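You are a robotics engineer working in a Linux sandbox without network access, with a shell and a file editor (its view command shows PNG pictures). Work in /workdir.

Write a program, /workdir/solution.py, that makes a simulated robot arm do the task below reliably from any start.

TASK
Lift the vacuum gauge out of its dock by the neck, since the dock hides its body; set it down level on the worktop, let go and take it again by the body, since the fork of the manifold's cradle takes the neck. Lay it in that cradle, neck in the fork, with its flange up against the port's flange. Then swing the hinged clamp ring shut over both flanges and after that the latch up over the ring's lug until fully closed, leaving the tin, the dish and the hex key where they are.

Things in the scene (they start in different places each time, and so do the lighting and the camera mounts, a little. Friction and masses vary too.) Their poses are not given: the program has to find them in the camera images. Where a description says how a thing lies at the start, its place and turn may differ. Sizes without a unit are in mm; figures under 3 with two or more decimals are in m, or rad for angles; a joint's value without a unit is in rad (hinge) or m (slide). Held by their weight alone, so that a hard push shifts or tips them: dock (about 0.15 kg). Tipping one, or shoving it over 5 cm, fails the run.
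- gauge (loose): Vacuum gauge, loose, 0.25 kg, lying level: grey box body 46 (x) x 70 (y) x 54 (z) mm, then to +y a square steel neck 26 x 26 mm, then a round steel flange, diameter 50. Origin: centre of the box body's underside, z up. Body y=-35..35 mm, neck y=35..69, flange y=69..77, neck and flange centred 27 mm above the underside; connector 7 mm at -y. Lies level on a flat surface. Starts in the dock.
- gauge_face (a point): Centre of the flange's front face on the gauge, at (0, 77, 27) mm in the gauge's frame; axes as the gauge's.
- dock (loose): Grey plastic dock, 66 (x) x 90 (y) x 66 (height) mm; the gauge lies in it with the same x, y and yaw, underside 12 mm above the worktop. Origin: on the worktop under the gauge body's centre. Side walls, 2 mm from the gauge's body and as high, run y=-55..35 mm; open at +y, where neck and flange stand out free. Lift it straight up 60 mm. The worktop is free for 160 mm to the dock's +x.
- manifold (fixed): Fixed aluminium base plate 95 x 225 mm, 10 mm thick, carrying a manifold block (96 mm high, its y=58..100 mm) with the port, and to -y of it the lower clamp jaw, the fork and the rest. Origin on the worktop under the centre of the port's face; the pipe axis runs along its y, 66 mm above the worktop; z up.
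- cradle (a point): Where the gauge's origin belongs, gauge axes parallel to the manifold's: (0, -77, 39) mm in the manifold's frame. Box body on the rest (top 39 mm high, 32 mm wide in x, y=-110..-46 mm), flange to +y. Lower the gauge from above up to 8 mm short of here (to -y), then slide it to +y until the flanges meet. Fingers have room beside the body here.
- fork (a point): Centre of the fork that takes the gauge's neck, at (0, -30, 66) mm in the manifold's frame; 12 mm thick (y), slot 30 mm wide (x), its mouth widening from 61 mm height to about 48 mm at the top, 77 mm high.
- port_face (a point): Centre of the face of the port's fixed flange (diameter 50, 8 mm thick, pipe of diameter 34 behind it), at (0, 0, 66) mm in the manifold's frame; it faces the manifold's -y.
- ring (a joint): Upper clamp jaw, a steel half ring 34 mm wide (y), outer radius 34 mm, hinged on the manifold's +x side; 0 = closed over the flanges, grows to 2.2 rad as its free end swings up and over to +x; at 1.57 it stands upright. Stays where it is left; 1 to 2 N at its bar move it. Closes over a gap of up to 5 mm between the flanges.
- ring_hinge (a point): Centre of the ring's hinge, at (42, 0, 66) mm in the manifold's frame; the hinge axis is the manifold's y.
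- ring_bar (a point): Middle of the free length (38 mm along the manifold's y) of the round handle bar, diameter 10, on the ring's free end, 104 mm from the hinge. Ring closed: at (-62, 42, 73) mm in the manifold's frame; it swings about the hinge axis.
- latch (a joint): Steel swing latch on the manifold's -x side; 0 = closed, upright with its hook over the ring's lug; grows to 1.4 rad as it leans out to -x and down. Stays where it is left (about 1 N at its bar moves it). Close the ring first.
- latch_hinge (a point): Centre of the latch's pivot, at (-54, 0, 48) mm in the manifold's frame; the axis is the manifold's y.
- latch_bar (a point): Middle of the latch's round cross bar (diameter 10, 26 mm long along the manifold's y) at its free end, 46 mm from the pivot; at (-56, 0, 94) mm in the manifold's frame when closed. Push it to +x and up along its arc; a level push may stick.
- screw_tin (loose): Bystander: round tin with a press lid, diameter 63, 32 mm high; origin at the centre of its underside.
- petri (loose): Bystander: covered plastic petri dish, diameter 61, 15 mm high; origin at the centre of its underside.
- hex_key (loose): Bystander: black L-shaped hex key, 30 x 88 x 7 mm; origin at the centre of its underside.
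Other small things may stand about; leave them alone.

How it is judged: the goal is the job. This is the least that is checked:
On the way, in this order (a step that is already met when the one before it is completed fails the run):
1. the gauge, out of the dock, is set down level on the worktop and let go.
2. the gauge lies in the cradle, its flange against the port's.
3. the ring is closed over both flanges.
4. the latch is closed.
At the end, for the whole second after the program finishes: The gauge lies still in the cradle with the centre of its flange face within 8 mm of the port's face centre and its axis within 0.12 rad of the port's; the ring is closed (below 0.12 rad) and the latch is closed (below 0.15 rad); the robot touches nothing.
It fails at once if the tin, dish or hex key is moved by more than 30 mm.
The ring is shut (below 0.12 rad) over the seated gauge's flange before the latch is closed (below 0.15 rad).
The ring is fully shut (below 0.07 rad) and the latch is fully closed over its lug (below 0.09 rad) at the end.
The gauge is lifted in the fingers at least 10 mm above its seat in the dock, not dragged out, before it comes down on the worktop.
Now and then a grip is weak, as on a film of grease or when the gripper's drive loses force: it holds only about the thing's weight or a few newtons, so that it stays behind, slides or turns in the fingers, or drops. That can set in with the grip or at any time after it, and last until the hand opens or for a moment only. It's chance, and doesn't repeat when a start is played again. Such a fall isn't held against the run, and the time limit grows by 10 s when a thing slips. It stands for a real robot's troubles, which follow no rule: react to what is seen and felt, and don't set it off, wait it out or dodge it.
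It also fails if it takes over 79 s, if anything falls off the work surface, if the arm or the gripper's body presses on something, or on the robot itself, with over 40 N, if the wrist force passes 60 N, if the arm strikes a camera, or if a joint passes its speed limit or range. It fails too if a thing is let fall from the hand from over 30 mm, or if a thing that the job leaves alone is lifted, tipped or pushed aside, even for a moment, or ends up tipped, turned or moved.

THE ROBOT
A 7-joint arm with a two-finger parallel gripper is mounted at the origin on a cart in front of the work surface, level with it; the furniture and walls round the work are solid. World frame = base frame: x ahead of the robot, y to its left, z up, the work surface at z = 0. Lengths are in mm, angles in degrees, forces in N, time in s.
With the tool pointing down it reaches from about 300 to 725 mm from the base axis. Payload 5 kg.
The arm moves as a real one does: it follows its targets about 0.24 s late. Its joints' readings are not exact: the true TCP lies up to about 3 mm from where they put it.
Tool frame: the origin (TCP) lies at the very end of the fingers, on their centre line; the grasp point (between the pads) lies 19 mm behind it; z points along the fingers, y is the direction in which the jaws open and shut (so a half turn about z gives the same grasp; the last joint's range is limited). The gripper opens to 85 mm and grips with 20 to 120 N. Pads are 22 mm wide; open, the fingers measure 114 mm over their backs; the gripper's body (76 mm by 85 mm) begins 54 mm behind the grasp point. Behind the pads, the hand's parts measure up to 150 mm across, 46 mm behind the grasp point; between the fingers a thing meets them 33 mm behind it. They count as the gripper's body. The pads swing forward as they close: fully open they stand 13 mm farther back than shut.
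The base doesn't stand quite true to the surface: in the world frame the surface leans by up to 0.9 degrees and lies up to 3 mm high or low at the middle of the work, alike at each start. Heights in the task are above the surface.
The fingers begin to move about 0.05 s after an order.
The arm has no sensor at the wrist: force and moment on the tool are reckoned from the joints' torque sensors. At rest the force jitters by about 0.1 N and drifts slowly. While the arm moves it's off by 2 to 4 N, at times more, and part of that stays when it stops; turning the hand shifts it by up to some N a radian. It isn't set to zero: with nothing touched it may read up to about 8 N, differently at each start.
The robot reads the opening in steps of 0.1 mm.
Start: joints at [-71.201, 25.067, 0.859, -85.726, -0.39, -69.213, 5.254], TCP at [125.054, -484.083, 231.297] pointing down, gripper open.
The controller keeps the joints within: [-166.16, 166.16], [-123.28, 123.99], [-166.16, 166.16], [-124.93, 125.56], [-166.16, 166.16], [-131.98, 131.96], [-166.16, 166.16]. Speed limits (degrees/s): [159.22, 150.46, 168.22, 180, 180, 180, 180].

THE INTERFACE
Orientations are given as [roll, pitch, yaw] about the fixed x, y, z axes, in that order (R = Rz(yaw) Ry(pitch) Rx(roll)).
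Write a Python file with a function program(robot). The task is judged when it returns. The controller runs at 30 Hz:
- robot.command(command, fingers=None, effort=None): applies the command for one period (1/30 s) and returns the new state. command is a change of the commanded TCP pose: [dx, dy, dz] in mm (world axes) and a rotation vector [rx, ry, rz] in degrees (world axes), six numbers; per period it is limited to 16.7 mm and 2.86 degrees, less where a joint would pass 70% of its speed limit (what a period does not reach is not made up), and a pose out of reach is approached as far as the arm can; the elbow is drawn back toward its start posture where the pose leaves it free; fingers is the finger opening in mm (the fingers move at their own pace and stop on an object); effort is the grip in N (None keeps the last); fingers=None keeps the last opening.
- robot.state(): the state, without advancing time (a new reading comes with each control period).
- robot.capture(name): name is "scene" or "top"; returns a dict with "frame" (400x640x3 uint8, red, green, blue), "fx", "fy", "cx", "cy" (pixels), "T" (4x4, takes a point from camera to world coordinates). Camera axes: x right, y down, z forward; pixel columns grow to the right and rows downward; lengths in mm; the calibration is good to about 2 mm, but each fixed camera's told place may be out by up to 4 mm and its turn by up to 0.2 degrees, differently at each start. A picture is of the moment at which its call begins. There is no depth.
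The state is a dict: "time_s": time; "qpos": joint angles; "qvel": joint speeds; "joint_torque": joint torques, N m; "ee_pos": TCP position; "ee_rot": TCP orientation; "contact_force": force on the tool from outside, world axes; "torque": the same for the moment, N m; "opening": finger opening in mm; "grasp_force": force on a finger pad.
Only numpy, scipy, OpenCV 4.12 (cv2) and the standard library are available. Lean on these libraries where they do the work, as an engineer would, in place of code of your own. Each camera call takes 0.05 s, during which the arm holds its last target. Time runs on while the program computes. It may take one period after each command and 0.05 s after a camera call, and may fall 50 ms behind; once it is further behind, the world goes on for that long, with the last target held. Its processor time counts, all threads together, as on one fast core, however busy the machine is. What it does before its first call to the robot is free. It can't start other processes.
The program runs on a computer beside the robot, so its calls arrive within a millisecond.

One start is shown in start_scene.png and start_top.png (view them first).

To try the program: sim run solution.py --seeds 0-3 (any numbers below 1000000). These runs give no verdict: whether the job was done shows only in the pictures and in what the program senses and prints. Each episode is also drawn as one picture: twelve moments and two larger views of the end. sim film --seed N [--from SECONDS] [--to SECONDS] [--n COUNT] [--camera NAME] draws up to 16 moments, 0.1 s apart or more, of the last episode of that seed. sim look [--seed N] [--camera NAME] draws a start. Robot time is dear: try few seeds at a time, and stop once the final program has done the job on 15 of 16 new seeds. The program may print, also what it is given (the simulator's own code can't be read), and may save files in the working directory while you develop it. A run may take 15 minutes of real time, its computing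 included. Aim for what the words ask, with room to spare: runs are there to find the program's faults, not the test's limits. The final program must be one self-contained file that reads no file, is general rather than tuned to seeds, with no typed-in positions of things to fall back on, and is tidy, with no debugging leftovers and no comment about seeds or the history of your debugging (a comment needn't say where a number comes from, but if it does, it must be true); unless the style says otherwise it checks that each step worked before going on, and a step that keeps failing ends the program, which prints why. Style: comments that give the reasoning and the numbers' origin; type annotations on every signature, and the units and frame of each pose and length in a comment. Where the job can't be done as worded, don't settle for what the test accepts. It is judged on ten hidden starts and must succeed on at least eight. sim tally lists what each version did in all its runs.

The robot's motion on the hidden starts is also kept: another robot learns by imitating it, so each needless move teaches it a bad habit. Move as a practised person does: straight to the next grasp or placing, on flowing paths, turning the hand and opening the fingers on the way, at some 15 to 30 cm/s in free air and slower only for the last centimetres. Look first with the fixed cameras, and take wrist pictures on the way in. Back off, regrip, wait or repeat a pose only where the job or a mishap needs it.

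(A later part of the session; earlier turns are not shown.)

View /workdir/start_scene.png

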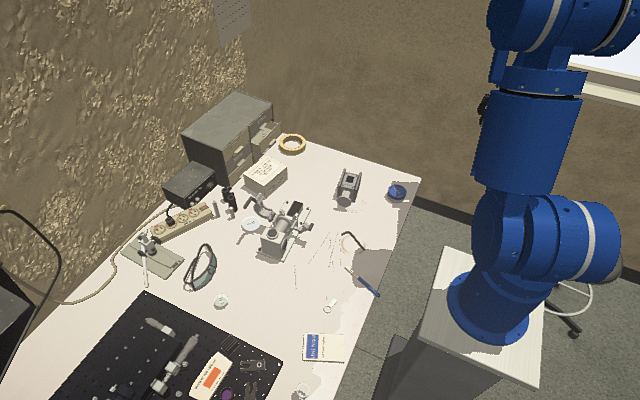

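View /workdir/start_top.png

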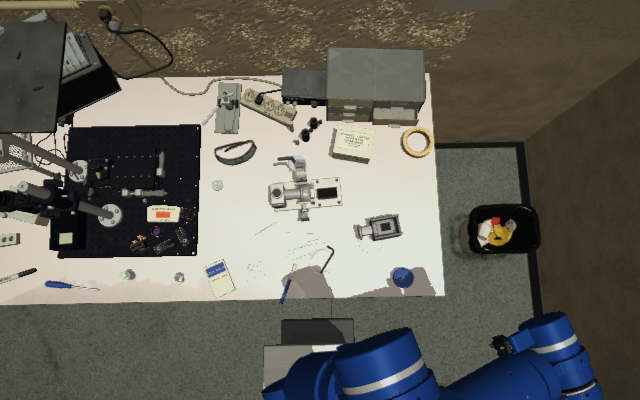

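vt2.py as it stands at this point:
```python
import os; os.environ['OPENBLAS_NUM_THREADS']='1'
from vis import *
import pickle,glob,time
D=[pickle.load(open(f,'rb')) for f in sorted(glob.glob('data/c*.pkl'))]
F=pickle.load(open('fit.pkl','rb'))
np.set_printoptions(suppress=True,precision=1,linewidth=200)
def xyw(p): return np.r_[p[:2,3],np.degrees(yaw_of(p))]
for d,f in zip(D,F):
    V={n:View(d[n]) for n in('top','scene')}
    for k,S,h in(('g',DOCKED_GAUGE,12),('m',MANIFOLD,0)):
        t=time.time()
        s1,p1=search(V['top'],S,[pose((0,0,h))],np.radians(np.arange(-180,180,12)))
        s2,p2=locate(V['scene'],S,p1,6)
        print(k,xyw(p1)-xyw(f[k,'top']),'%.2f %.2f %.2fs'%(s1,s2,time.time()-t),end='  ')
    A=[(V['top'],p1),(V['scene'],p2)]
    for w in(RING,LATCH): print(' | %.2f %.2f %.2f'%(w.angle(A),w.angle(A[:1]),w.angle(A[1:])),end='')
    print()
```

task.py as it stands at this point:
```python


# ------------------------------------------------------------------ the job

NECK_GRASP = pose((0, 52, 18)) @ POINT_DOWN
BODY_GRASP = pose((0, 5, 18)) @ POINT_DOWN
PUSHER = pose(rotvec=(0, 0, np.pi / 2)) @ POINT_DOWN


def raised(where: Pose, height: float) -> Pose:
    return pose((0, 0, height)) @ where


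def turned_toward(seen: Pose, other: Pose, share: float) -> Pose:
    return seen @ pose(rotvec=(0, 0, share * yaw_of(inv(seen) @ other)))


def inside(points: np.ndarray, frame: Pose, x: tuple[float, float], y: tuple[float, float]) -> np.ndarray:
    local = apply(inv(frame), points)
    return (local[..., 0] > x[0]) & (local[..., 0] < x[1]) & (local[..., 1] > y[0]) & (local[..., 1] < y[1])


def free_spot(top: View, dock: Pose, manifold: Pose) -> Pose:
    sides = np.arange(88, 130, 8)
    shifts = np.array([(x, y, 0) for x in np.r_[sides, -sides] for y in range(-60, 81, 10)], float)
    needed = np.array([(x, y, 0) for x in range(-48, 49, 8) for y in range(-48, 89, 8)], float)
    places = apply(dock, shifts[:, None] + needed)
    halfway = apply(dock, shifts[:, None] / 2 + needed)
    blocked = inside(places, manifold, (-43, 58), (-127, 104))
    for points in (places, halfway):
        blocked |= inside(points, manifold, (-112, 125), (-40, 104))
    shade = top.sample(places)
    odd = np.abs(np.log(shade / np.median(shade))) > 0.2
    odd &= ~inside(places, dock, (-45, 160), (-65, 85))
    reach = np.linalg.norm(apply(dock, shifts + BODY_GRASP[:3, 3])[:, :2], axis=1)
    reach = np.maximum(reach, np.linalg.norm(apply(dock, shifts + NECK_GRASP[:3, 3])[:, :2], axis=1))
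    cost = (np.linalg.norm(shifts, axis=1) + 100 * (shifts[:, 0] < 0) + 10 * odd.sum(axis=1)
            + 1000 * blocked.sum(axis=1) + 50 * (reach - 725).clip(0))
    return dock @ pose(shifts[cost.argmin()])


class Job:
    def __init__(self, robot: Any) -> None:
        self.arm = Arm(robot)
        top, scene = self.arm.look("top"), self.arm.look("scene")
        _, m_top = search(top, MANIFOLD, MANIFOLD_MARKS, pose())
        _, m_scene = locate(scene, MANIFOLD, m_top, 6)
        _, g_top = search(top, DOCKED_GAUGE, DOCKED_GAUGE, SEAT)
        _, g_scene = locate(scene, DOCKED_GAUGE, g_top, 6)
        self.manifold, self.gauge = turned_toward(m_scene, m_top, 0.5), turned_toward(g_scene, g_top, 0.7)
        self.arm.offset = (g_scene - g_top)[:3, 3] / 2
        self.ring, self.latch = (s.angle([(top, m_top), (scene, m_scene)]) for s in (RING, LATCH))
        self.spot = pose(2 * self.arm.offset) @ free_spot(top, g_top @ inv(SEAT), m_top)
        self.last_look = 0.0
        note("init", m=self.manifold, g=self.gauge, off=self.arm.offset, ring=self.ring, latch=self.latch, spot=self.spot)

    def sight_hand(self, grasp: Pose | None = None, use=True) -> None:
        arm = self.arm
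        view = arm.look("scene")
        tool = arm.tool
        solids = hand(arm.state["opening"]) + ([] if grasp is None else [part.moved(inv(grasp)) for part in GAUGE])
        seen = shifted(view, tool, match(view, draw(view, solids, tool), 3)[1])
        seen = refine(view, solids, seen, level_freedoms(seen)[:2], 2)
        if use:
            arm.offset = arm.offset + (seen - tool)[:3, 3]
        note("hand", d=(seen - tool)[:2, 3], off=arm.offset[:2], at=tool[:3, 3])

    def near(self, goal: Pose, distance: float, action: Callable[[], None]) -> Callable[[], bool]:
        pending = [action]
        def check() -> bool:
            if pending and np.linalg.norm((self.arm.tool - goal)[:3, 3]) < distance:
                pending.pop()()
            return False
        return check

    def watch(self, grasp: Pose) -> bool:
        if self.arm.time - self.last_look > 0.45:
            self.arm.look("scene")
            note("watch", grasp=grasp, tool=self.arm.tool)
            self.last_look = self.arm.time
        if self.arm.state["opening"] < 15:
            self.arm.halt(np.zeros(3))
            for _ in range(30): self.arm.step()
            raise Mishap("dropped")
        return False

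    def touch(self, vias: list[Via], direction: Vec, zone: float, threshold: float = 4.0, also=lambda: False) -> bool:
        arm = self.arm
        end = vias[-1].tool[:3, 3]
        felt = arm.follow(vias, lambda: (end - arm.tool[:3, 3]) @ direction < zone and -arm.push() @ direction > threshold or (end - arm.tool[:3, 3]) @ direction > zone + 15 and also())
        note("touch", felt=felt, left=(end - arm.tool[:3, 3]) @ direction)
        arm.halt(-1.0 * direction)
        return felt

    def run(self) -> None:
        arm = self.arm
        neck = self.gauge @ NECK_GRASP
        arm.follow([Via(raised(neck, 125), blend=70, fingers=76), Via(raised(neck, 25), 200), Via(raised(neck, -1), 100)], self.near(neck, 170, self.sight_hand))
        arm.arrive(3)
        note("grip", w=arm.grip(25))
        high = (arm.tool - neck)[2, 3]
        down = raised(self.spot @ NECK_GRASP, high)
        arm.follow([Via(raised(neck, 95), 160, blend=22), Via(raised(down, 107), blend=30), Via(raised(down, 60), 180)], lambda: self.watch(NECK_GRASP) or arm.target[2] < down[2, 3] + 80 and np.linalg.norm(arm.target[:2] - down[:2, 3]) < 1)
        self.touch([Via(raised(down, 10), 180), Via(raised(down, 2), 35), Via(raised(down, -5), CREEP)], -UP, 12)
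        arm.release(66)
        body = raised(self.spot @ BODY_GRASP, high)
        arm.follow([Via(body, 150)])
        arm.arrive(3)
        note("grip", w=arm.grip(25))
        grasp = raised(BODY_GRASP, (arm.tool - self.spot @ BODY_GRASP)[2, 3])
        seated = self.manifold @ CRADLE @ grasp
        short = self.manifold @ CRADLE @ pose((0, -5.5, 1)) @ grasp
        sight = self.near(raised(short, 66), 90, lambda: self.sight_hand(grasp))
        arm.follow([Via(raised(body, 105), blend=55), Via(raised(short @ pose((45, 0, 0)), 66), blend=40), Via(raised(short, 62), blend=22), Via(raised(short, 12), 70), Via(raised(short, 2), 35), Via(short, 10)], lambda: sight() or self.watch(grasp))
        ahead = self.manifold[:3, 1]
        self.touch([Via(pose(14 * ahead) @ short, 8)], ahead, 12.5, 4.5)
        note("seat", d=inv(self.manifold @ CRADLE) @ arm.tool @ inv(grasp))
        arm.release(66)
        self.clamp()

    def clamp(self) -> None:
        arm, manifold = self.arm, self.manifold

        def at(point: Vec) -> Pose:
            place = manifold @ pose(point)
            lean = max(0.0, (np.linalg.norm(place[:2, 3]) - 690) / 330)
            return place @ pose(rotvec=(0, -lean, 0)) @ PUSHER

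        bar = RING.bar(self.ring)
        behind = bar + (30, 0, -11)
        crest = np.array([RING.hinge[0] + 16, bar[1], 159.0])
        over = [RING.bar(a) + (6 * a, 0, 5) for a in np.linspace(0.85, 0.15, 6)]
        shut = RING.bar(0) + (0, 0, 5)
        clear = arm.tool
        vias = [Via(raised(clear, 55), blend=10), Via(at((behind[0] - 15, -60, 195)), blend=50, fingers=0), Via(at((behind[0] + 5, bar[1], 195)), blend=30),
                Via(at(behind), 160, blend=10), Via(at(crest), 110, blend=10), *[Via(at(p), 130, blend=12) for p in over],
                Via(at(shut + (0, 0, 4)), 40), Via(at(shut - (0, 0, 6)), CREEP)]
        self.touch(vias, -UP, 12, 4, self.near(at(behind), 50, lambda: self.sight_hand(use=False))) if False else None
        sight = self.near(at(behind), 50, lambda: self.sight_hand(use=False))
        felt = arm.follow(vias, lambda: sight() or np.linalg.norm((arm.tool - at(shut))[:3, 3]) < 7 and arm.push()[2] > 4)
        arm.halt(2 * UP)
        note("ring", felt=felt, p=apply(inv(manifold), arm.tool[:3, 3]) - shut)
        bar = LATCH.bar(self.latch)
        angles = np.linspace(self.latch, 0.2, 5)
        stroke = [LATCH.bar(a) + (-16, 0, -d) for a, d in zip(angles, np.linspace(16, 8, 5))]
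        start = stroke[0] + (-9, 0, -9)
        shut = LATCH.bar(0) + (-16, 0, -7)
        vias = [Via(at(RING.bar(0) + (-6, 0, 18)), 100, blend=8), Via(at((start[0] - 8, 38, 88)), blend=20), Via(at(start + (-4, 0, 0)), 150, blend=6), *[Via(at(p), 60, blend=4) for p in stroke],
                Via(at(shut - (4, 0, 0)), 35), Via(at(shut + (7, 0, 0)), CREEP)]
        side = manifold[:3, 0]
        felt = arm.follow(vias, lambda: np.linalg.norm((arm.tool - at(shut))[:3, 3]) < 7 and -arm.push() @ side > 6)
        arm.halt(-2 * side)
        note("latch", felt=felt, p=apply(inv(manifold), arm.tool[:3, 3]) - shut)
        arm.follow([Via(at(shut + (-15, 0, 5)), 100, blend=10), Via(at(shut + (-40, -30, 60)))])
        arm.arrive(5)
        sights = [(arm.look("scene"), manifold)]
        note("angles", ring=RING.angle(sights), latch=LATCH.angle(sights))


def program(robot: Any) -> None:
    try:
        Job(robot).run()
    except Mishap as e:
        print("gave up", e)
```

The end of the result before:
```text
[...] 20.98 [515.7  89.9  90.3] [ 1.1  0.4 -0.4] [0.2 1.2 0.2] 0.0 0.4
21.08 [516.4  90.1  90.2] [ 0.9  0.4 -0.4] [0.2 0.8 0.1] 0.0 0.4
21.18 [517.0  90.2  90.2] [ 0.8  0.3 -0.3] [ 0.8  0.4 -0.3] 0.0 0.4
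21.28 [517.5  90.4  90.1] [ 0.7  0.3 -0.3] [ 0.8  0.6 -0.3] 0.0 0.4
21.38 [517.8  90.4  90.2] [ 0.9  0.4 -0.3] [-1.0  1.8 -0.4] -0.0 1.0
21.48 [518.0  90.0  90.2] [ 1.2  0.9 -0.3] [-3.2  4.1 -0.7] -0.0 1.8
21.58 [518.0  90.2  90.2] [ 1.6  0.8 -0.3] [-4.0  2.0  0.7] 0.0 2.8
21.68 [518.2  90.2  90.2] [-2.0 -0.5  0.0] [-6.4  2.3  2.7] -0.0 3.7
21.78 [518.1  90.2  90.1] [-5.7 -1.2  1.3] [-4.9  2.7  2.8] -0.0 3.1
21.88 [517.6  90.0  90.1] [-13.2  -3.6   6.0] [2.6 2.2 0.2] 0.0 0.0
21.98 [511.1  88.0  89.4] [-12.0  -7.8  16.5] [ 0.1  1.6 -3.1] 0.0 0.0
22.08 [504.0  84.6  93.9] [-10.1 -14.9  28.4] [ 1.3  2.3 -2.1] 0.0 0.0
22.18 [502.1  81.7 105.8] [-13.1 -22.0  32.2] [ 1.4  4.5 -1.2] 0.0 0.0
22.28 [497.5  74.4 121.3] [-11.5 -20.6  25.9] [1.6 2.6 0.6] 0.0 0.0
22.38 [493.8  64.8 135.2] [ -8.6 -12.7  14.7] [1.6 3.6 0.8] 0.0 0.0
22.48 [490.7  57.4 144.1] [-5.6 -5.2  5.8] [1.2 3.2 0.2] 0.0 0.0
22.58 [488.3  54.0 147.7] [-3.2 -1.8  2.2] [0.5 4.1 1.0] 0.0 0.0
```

```bash
cd /workdir; cat > spot.py <<'E'


def grid(x: tuple[float, float], y: tuple[float, float], step: float) -> np.ndarray:
    """Rows x columns of points (mm) at z = 0 that cover a rectangle."""
    xs, ys = np.meshgrid(*[np.arange(low, high + step / 2, step) for low, high in (x, y)])
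    return np.dstack([xs, ys, 0 * xs])


def inside(points: np.ndarray, frame: Pose, x: tuple[float, float], y: tuple[float, float]) -> np.ndarray:
    """Which world points lie over a rectangle (mm) of the frame."""
    local = apply(inv(frame), points)
    return (local[..., 0] > x[0]) & (local[..., 0] < x[1]) & (local[..., 1] > y[0]) & (local[..., 1] < y[1])


def free_spot(top: View, scene: View, dock: Pose, manifold: Pose) -> Pose:
    """World pose near the dock, and turned like it, with room to set the gauge down and regrip it.

    The dock's +x side is preferred, but it may be out of reach, or the manifold or other things may
    stand too near for the opened hand. Both views must already agree on where the dock is.
    """
    step = 3
    cells = grid((-240, 240), (-150, 270), step)  # the dock's frame
    ground = apply(dock, cells)
    # Shadows and stains lie in the worktop, so that both cameras see their edges in the same place.
    # An edge that only the top camera sees there belongs to something that stands up.
    above, aslant = (edges(view.sample(ground)) for view in (top, scene))
    strength = np.linalg.norm(above, axis=-1)
    shared = cv2.dilate((above * aslant).sum(axis=-1) / (strength + 1e-6), np.ones((3, 3)))
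    clutter = np.where(strength > 0.5, np.where(shared < 0.25, 1.0, 0.03), 0.0)
    clutter[inside(ground, dock, (-48, 55), (-80, 90)) | inside(ground, manifold, (-50, 65), (-135, 110))] = 0
    taken = (inside(ground, dock, (-36, 36), (-58, 38)) | inside(ground, manifold, (-43, 58), (-127, 104))
             | inside(ground, manifold, (-125, 140), (-45, 104)))  # the last: ring and latch, swung open

    def overlap(image: np.ndarray, hand_half_width: float) -> np.ndarray:
        """For each cell, the sum of `image` under the gauge and the hand with the gauge's origin there."""
        around = grid((-90, 90), (-90, 90), step)
        room = inside(around, pose(), (-32, 32), (-52, 86)) | inside(around, pose(), (-hand_half_width, hand_half_width), (-18, 75))
        return cv2.filter2D(image.astype(np.float32), -1, room.astype(np.float32))

    reach = np.maximum(*[np.linalg.norm(apply(dock, cells + (0, y, 0))[..., :2], axis=-1) for y in (0, 52)])
    cost = (np.linalg.norm(cells, axis=-1) + 40 * (cells[..., 0] < 90) + 100 * overlap(taken, 58)
            + 15 * overlap(clutter, 78) + 20 * (reach - REACH).clip(0))
    cost[~inside(cells, pose(), (-150, 150), (-60, 180))] = np.inf
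    DBG.update(locals())
    return dock @ pose(cells[np.unravel_index(cost.argmin(), cost.shape)])
REACH=725;DBG={}
E
cat vis.py spot.py > sp.py; cat > st.py <<'E'
from sp import *
import pickle,glob,copy
D=[pickle.load(open(f,'rb')) for f in sorted(glob.glob('data/c*.pkl'))]; F=pickle.load(open('fit.pkl','rb')); ims=[]
for d,f in zip(D,F):
    t,s=View(d['top']),View(d['scene']); t.from_world=t.from_world@pose((f['g','top']-f['g','scene'])[:3,3])
    dock=f['g','scene']@inv(SEAT); sp=free_spot(t,s,dock,f['m','scene']); sh=(inv(dock)@sp)[:2,3]
    im=np.dstack([t.sample(DBG['ground']).astype(np.uint8)]*3); im[DBG['clutter']>.01]=(255,150,0); im[DBG['clutter']>.5]=(0,0,255)
    im=cv2.resize(im,None,fx=2,fy=2,interpolation=cv2.INTER_NEAREST); P=lambda x,y:(int((x+sh[0]+240)/1.5),int((y+sh[1]+150)/1.5))
    cv2.rectangle(im,P(-25,-42),P(25,77),(0,160,0)); cv2.rectangle(im,P(-65,-13),P(65,70),(0,160,0))
    im=im[::-1].copy(); cv2.putText(im,'%d %d c%d'%(*sh,DBG['cost'].min()),(2,14),0,.5,(0,200,0),2); ims.append(im)
cv2.imwrite('v.png',np.vstack([np.hstack(ims[i:i+6]) for i in range(0,24,6)]))
E
python3 st.py
```

View /workdir/v.png

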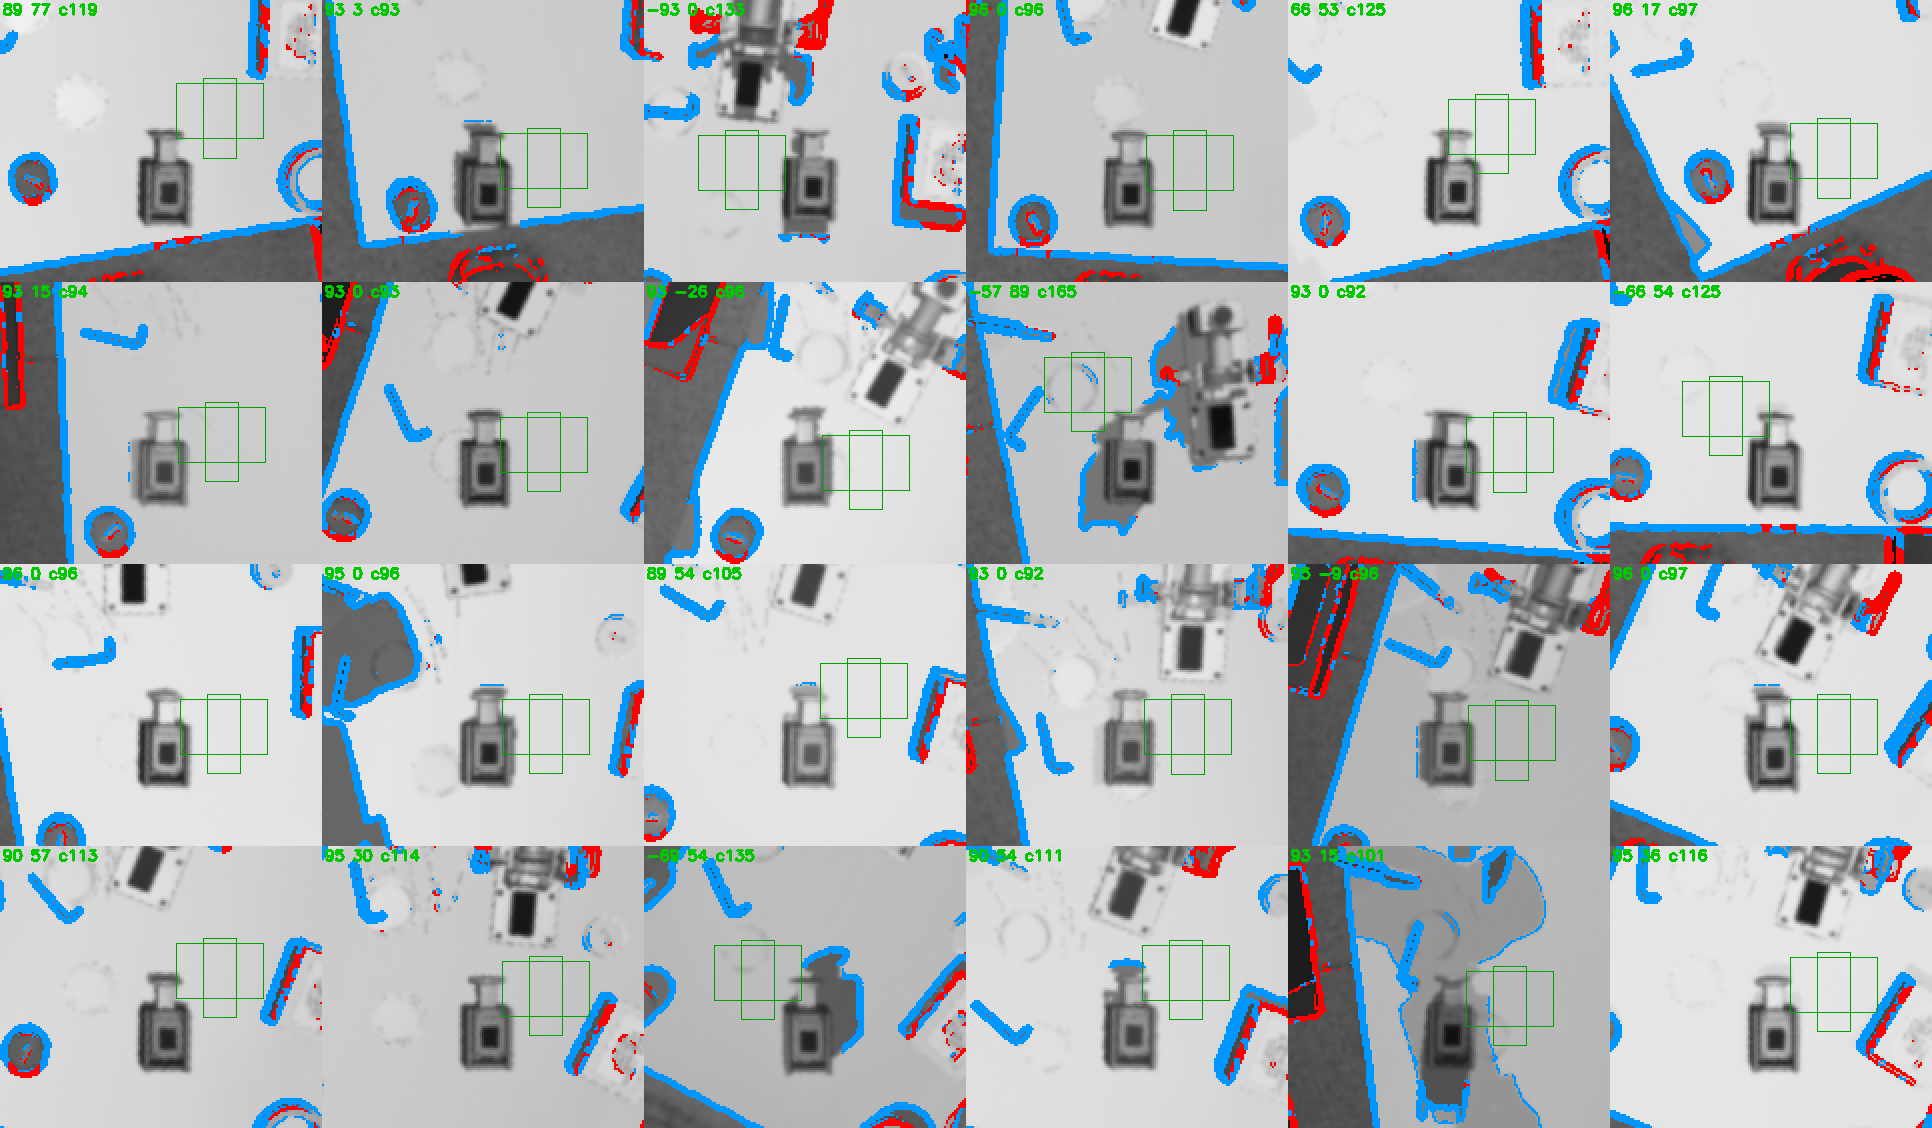

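```bash
cd /workdir; python3 - <<'E'
s=open('spot.py').read()
s=s.replace('''    # Shadows and stains lie in the worktop, so that both cameras see their edges in the same place.
    # An edge that only the top camera sees there belongs to something that stands up.
''','''    # Any edge in the picture may be a thing. Where the task promises room, an edge that both cameras
    # see in the same place on the worktop is taken for a shadow or a stain, and counts for little.
''')
s=s.replace("clutter = np.where(strength > 0.5, np.where(shared < 0.25, 1.0, 0.03), 0.0)","clutter = (strength > 0.5) * np.where((shared > 0.25) & inside(ground, dock, (0, 160), (-55, 90)), 0.03, 1.0)")
s=s.replace("(-48, 55), (-80, 90)","(-52, 55), (-80, 96)")
open('spot.py','w').write(s)
t=open('task.py').read()
a=t.index('def inside'); b=t.index('class Job')
t=t[:a]+s.replace("    DBG.update(locals())\n","").replace("REACH=725;DBG={}","REACH = 725").lstrip()+'\n\n'+t[b:]
t=t.replace("self.spot = pose(2 * self.arm.offset) @ free_spot(top, g_top @ inv(SEAT), m_top)","top.from_world = top.from_world @ pose(-2 * self.arm.offset)\n        self.spot = free_spot(top, scene, self.gauge @ inv(SEAT), self.manifold)")
t=t.replace("pose((0, 5, 18))","pose((0, 5, 21))").replace("-5.5, 1","-4.5, 1").replace("arm.release(66)","arm.release(64)")
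t=t.replace('''        def at(point: Vec) -> Pose:''','''        def at(point: Vec, unturned=0.0) -> Pose:''').replace("(0, -lean, 0)) @ PUSHER","(0, -lean, 0)) @ pose(rotvec=(0, 0, -unturned)) @ PUSHER")
t=t.replace("Via(raised(clear, 55), blend=10), Via(at((behind[0] - 15, -60, 195)), blend=50, fingers=0), Via(at((behind[0] + 5, bar[1], 195)), blend=30)","Via(raised(clear, 62), blend=25), Via(at((behind[0] - 30, -45, 192), 0.7), blend=50, fingers=0), Via(at((behind[0] + 5, bar[1], 192), 0.1), blend=30)")
open('task.py','w').write(t)
E
cat vis.py spot.py > sp.py; python3 st.py; cat vis.py mot.py task.py devtail.py > dev.py; sim run dev.py --seeds 2-13 | grep -v "^ *printed"
```

View /workdir/v.png

```text
seed 2: ran (22.96 s, 0.76 s of it while the program computed)
  peaks (forces smoothed over 0.04 s; joint_speed as a share of its limit): {'wrist_N': 17.75, 'joint_speed': 0.32}
    log/r14912_443.pkl
    0.86 init m=[537.6, 84.0, 2.8, 0.2, 0.3, -11.8] g=[596.7, -140.3, 13.6, 0.2, 0.3, -6.1] off=[-3.11, 4.68, 0.03] ring=1.79 latch=0.81 spot=[501.1, -130.1, 2.2, 0.2, 0.3, -6.1]
    3.31 hand d=[-1.4, 3.87] off=[-4.51, 8.55] at=[536.04, -147.46, 171.99]
    4.91 grip w=25.46
    7.72 touch felt=1.0 left=5.09
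    9.03 grip w=45.69
    10.07 hand d=[0.43, -0.98] off=[-4.08, 7.57] at=[510.04, -72.86, 123.87]
    12.59 touch felt=1.0 left=7.66
    12.62 seat d=[-0.4, 1.9, 1.1, -0.1, 0.0, -0.1]
    14.74 hand d=[-1.13, -1.16] off=[-4.08, 7.57] at=[641.49, 79.44, 199.12]
    17.68 ring felt=1.0 p=[-1.78, -1.5, -0.28]
    20.68 latch felt=1.0 p=[0.54, -1.22, 0.5]
    21.66 angles ring=0.01 latch=0.06
seed 3: ran (22.91 s, 0.72 s of it while the program computed)
  peaks (forces smoothed over 0.04 s; joint_speed as a share of its limit): {'wrist_N': 28.02, 'joint_speed': 0.31}
    log/r14912_86.pkl
    0.82 init m=[497.2, 128.7, 3.2, 0.2, 0.3, 2.4] g=[573.6, -325.4, 13.1, 0.2, 0.3, -9.9] off=[1.12, 1.41, 0.01] ring=1.8 latch=0.74 spot=[517.9, -260.8, 1.6, 0.2, 0.3, -9.9]
    2.88 hand d=[0.37, -3.05] off=[1.49, -1.64] at=[507.74, -312.64, 173.41]
    4.47 grip w=25.46
    7.26 touch felt=1.0 left=5.03
    8.53 grip w=45.69
    10.24 hand d=[-0.97, 0.82] off=[0.52, -0.82] at=[504.85, -26.11, 131.56]
    12.41 touch felt=1.0 left=12.16
    12.44 seat d=[-1.4, -2.6, 2.0, -0.3, 0.0, 0.0]
    14.56 hand d=[0.43, -0.05] off=[0.52, -0.82] at=[598.14, 148.46, 197.43]
    17.46 ring felt=1.0 p=[-2.35, -1.42, -0.08]
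    20.62 latch felt=1.0 p=[1.02, -1.13, 0.4]
    21.61 angles ring=-0.01 latch=0.01
seed 4: ran (24.43 s, 0.8 s of it while the program computed)
  peaks (forces smoothed over 0.04 s; joint_speed as a share of its limit): {'wrist_N': 21.04, 'joint_speed': 0.33}
    log/r14912_541.pkl
    0.90 init m=[523.0, 201.3, 3.3, 0.2, 0.3, -12.1] g=[584.0, -307.6, 13.1, 0.2, 0.3, -13.3] off=[3.03, -0.75, -0.02] ring=1.8 latch=0.85 spot=[660.6, -270.2, 0.8, 0.2, 0.3, -13.3]
    3.02 hand d=[-3.39, -1.38] off=[-0.36, -2.12] at=[518.87, -298.06, 173.74]
    4.65 grip w=25.59
    7.43 touch felt=1.0 left=5.1
    8.73 grip w=45.69
    10.85 hand d=[-0.94, -0.53] off=[-1.3, -2.66] at=[519.43, 44.49, 132.41]
    13.60 touch felt=1.0 left=6.48
    13.63 seat d=[0.3, 3.0, 0.0, -0.1, -0.2, 0.1]
    15.75 hand d=[-0.19, 1.59] off=[-1.3, -2.66] at=[627.39, 196.35, 198.82]
    18.68 ring felt=1.0 p=[-1.35, -1.8, -0.19]
    22.15 latch felt=1.0 p=[2.34, -0.53, 0.48]
    23.13 angles ring=-0.01 latch=0.01
seed 5: ran (7.19 s, 0.78 s of it while the program computed)
  peaks (forces smoothed over 0.04 s; joint_speed as a share of its limit): {'wrist_N': 8.87, 'joint_speed': 0.3}
    log/r14912_109.pkl
    0.88 init m=[627.2, 133.3, 2.5, 0.2, 0.3, -6.1] g=[452.6, -330.2, 13.7, 0.1, 0.3, -25.5] off=[3.11, -0.8, -0.02] ring=1.79 latch=0.92 spot=[544.2, -354.0, 1.1, 0.1, 0.3, -25.5]
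    2.62 hand d=[0.8, -1.34] off=[3.91, -2.14] at=[403.94, -323.99, 175.04]
    4.22 grip w=25.46
    gave up dropped
seed 6: ran (23.71 s, 0.76 s of it while the program computed)
  peaks (forces smoothed over 0.04 s; joint_speed as a share of its limit): {'wrist_N': 16.74, 'joint_speed': 0.33}
    log/r14930_983.pkl
    0.86 init m=[559.5, 185.9, 3.0, 0.2, 0.3, -5.1] g=[438.1, -229.8, 14.1, 0.1, 0.3, -3.1] off=[1.31, 0.88, -0.01] ring=1.75 latch=0.9 spot=[533.9, -235.0, 1.5, 0.1, 0.3, -3.1]
    2.67 hand d=[1.55, -2.18] off=[2.86, -1.3] at=[379.28, -234.89, 173.46]
    4.31 grip w=25.73
    7.12 touch felt=1.0 left=5.17
    8.39 grip w=45.83
    10.18 hand d=[-0.37, -0.29] off=[2.5, -1.59] at=[546.44, 20.66, 130.16]
    12.97 touch felt=1.0 left=6.55
    13.01 seat d=[-0.5, 2.9, 0.2, -0.2, -0.1, -0.0]
    15.12 hand d=[0.28, 0.73] off=[2.5, -1.59] at=[658.68, 193.44, 199.29]
    17.99 ring felt=1.0 p=[-1.6, -1.5, -0.22]
    21.43 latch felt=1.0 p=[1.92, -0.23, 0.37]
    22.41 angles ring=0.01 latch=0.02
seed 7: ran (23.66 s, 0.74 s of it while the program computed)
  peaks (forces smoothed over 0.04 s; joint_speed as a share of its limit): {'wrist_N': 14.74, 'joint_speed': 0.32}
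    log/r14946_413.pkl
    0.84 init m=[480.9, 144.8, 3.3, 0.2, 0.3, -7.8] g=[503.9, -182.2, 13.9, 0.3, 0.2, 18.4] off=[-2.69, 1.61, 0.02] ring=1.72 latch=0.68 spot=[594.9, -151.8, 1.6, 0.3, 0.2, 18.4]
    2.86 hand d=[-1.66, 2.07] off=[-4.35, 3.67] at=[422.09, -194.44, 173.64]
    4.53 grip w=25.86
    7.41 touch felt=1.0 left=4.81
    8.74 grip w=46.1
    10.28 hand d=[-0.22, -1.3] off=[-4.57, 2.37] at=[494.54, -10.32, 130.19]
    13.53 touch felt=0.0 left=4.63
    13.56 seat d=[-1.5, 5.2, 0.1, 0.1, 0.1, -0.6]
    15.64 hand d=[0.12, -0.71] off=[-4.57, 2.37] at=[573.83, 146.95, 198.08]
    18.51 ring felt=1.0 p=[-1.87, -1.8, -0.11]
    21.38 latch felt=1.0 p=[0.93, -1.26, 0.54]
    22.36 angles ring=0.01 latch=0.04
seed 8: ran (23.68 s, 0.77 s of it while the program computed)
  peaks (forces smoothed over 0.04 s; joint_speed as a share of its limit): {'wrist_N': 19.63, 'joint_speed': 0.32}
    log/r14950_400.pkl
    0.87 init m=[501.5, 127.7, 3.1, 0.2, 0.3, -10.5] g=[602.9, -321.8, 12.9, 0.2, 0.3, 0.1] off=[2.95, 0.06, -0.01] ring=1.74 latch=0.89 spot=[533.7, -267.9, 1.5, 0.2, 0.3, 0.1]
    2.95 hand d=[-0.47, -1.76] off=[2.47, -1.7] at=[521.07, -310.02, 174.4]
    4.58 grip w=25.46
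    7.40 touch felt=1.0 left=4.94
    8.70 grip w=45.69
    10.42 hand d=[0.47, -0.83] off=[2.94, -2.53] at=[491.42, -33.43, 131.38]
    13.08 touch felt=1.0 left=7.29
    13.12 seat d=[-0.9, 2.1, 0.4, -0.1, -0.0, 0.1]
    15.20 hand d=[-0.85, 1.11] off=[2.94, -2.53] at=[597.42, 122.92, 198.74]
    18.10 ring felt=1.0 p=[-1.71, -1.69, -0.13]
    21.40 latch felt=1.0 p=[1.63, -0.99, 0.53]
    22.38 angles ring=-0.0 latch=0.04
seed 9: ran (23.45 s, 0.75 s of it while the program computed)
  peaks (forces smoothed over 0.04 s; joint_speed as a share of its limit): {'wrist_N': 14.18, 'joint_speed': 0.32}
    log/r14951_173.pkl
    0.85 init m=[520.9, 155.2, 3.1, 0.3, 0.3, 7.9] g=[568.6, -291.8, 13.2, 0.2, 0.3, 4.0] off=[-3.78, 2.5, 0.04] ring=1.6 latch=0.86 spot=[664.3, -285.1, 0.7, 0.2, 0.3, 4.0]
    2.87 hand d=[-0.34, 3.19] off=[-4.13, 5.69] at=[490.66, -284.87, 173.71]
    4.47 grip w=25.46
    7.28 touch felt=1.0 left=5.15
    8.62 grip w=45.69
    10.60 hand d=[0.55, -4.48] off=[-3.57, 1.21] at=[554.04, 1.2, 132.12]
    12.98 touch felt=1.0 left=8.72
    13.02 seat d=[-0.6, 0.7, 0.9, -0.1, -0.0, 0.1]
    15.07 hand d=[-0.08, -0.18] off=[-3.57, 1.21] at=[596.99, 176.5, 199.19]
    17.77 ring felt=1.0 p=[-2.38, -1.19, -0.04]
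    21.17 latch felt=1.0 p=[1.53, -0.75, 0.42]
    22.15 angles ring=-0.03 latch=0.01
seed 10: ran (22.94 s, 0.71 s of it while the program computed)
  peaks (forces smoothed over 0.04 s; joint_speed as a share of its limit): {'wrist_N': 12.01, 'joint_speed': 0.33}
    log/r14967_902.pkl
    0.81 init m=[522.5, 41.8, 2.7, 0.2, 0.3, -10.1] g=[436.8, -185.8, 14.3, 0.3, 0.2, 19.2] off=[-0.46, 0.43, 0.0] ring=1.87 latch=0.82 spot=[536.3, -179.7, 1.8, 0.3, 0.2, 19.2]
    2.66 hand d=[-1.47, 2.37] off=[-1.93, 2.8] at=[364.94, -202.18, 175.47]
    4.26 grip w=25.59
    7.14 touch felt=1.0 left=4.81
    8.47 grip w=45.83
    9.68 hand d=[-0.3, -1.27] off=[-2.22, 1.53] at=[514.34, -110.81, 127.71]
    12.44 touch felt=1.0 left=5.84
    12.47 seat d=[-0.3, 3.6, 0.6, -0.1, 0.1, -0.0]
    14.62 hand d=[0.46, -0.23] off=[-2.22, 1.53] at=[634.69, 42.81, 198.55]
    17.66 ring felt=1.0 p=[-1.84, -1.26, -0.31]
    20.66 latch felt=1.0 p=[0.61, -1.67, 0.55]
    21.64 angles ring=0.0 latch=0.03
seed 11: ran (23.15 s, 0.77 s of it while the program computed)
  peaks (forces smoothed over 0.04 s; joint_speed as a share of its limit): {'wrist_N': 18.81, 'joint_speed': 0.33}
    log/r14985_117.pkl
    0.87 init m=[617.4, -50.7, 1.9, 0.2, 0.3, -6.4] g=[466.1, -154.7, 14.3, 0.2, 0.3, -12.3] off=[1.24, 0.56, -0.01] ring=1.63 latch=0.58 spot=[426.6, -53.9, 2.8, 0.2, 0.3, -12.3]
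    2.95 hand d=[-5.54, -2.37] off=[-4.29, -1.81] at=[412.99, -171.63, 173.67]
    4.58 grip w=25.73
    7.43 touch felt=1.0 left=5.09
    8.73 grip w=45.83
    10.03 hand d=[-1.6, 2.02] off=[-5.9, 0.21] at=[523.61, -117.92, 134.09]
    13.02 touch felt=1.0 left=6.2
    13.05 seat d=[-0.4, 3.3, 0.5, -0.2, 0.1, -0.0]
    15.13 hand d=[1.33, -2.25] off=[-5.9, 0.21] at=[700.52, -43.39, 200.14]
    17.93 ring felt=1.0 p=[-1.87, -0.68, -0.39]
    20.90 latch felt=1.0 p=[1.23, -1.09, 0.46]
    21.85 angles ring=-0.02 latch=0.02
seed 12: ran (23.18 s, 0.7 s of it while the program computed)
  peaks (forces smoothed over 0.04 s; joint_speed as a share of its limit): {'wrist_N': 14.6, 'joint_speed': 0.32}
    log/r15000_898.pkl
    0.80 init m=[531.3, 120.1, 2.9, 0.2, 0.3, -9.3] g=[524.0, -204.1, 13.8, 0.2, 0.3, -10.2] off=[-0.0, -1.74, -0.01] ring=1.65 latch=0.62 spot=[615.4, -220.6, 1.2, 0.2, 0.3, -10.2]
    2.92 hand d=[-1.69, -0.36] off=[-1.69, -2.1] at=[466.04, -210.93, 173.45]
    4.52 grip w=25.46
    7.30 touch felt=1.0 left=5.21
    8.57 grip w=45.69
    10.13 hand d=[0.54, -1.06] off=[-1.14, -3.16] at=[535.53, -40.68, 131.29]
    12.78 touch felt=1.0 left=7.68
    12.82 seat d=[-0.2, 1.7, 0.5, -0.1, -0.1, 0.1]
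    14.90 hand d=[-0.61, 1.6] off=[-1.14, -3.16] at=[619.28, 120.02, 198.51]
    17.67 ring felt=1.0 p=[-1.86, -1.65, -0.14]
    20.87 latch felt=1.0 p=[1.95, -1.23, 0.35]
    21.88 angles ring=-0.0 latch=0.03
seed 13: ran (23.25 s, 0.78 s of it while the program computed)
  peaks (forces smoothed over 0.04 s; joint_speed as a share of its limit): {'wrist_N': 17.55, 'joint_speed': 0.32}
    log/r15000_989.pkl
    0.88 init m=[603.4, 56.7, 2.3, 0.2, 0.3, -14.3] g=[467.4, -141.9, 14.3, 0.2, 0.3, -12.0] off=[-2.02, 0.04, 0.02] ring=1.96 latch=0.59 spot=[558.3, -161.2, 1.8, 0.2, 0.3, -12.0]
    3.00 hand d=[-1.64, -1.03] off=[-3.66, -1.0] at=[414.75, -160.04, 173.66]
    4.63 grip w=25.59
    7.42 touch felt=1.0 left=5.22
    8.78 grip w=45.69
    9.87 hand d=[0.38, -1.65] off=[-3.28, -2.65] at=[570.4, -98.17, 127.36]
    12.42 touch felt=1.0 left=8.51
    12.45 seat d=[-0.2, 0.9, 0.6, -0.2, -0.1, -0.1]
    14.70 hand d=[0.1, 1.43] off=[-3.28, -2.65] at=[726.23, 49.65, 196.41]
    17.80 ring felt=1.0 p=[-1.4, -1.2, -0.32]
    20.93 latch felt=1.0 p=[2.1, -0.54, 0.39]
    21.95 angles ring=-0.0 latch=0.02
seed 2 drawn, picture: /workdir/pics/film_47_2.png
seed 3 drawn, picture: /workdir/pics/film_47_3.png
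seed 4 drawn, picture: /workdir/pics/film_47_4.png
seed 5 drawn, picture: /workdir/pics/film_47_5.png
seed 6 drawn, picture: /workdir/pics/film_47_6.png
seed 7 drawn, picture: /workdir/pics/film_47_7.png
seed 8 drawn, picture: /workdir/pics/film_47_8.png
seed 9 drawn, picture: /workdir/pics/film_47_9.png
seed 10 drawn, picture: /workdir/pics/film_47_10.png
seed 11 drawn, picture: /workdir/pics/film_47_11.png
seed 12 drawn, picture: /workdir/pics/film_47_12.png
seed 13 drawn, picture: /workdir/pics/film_47_13.png
12 run
```

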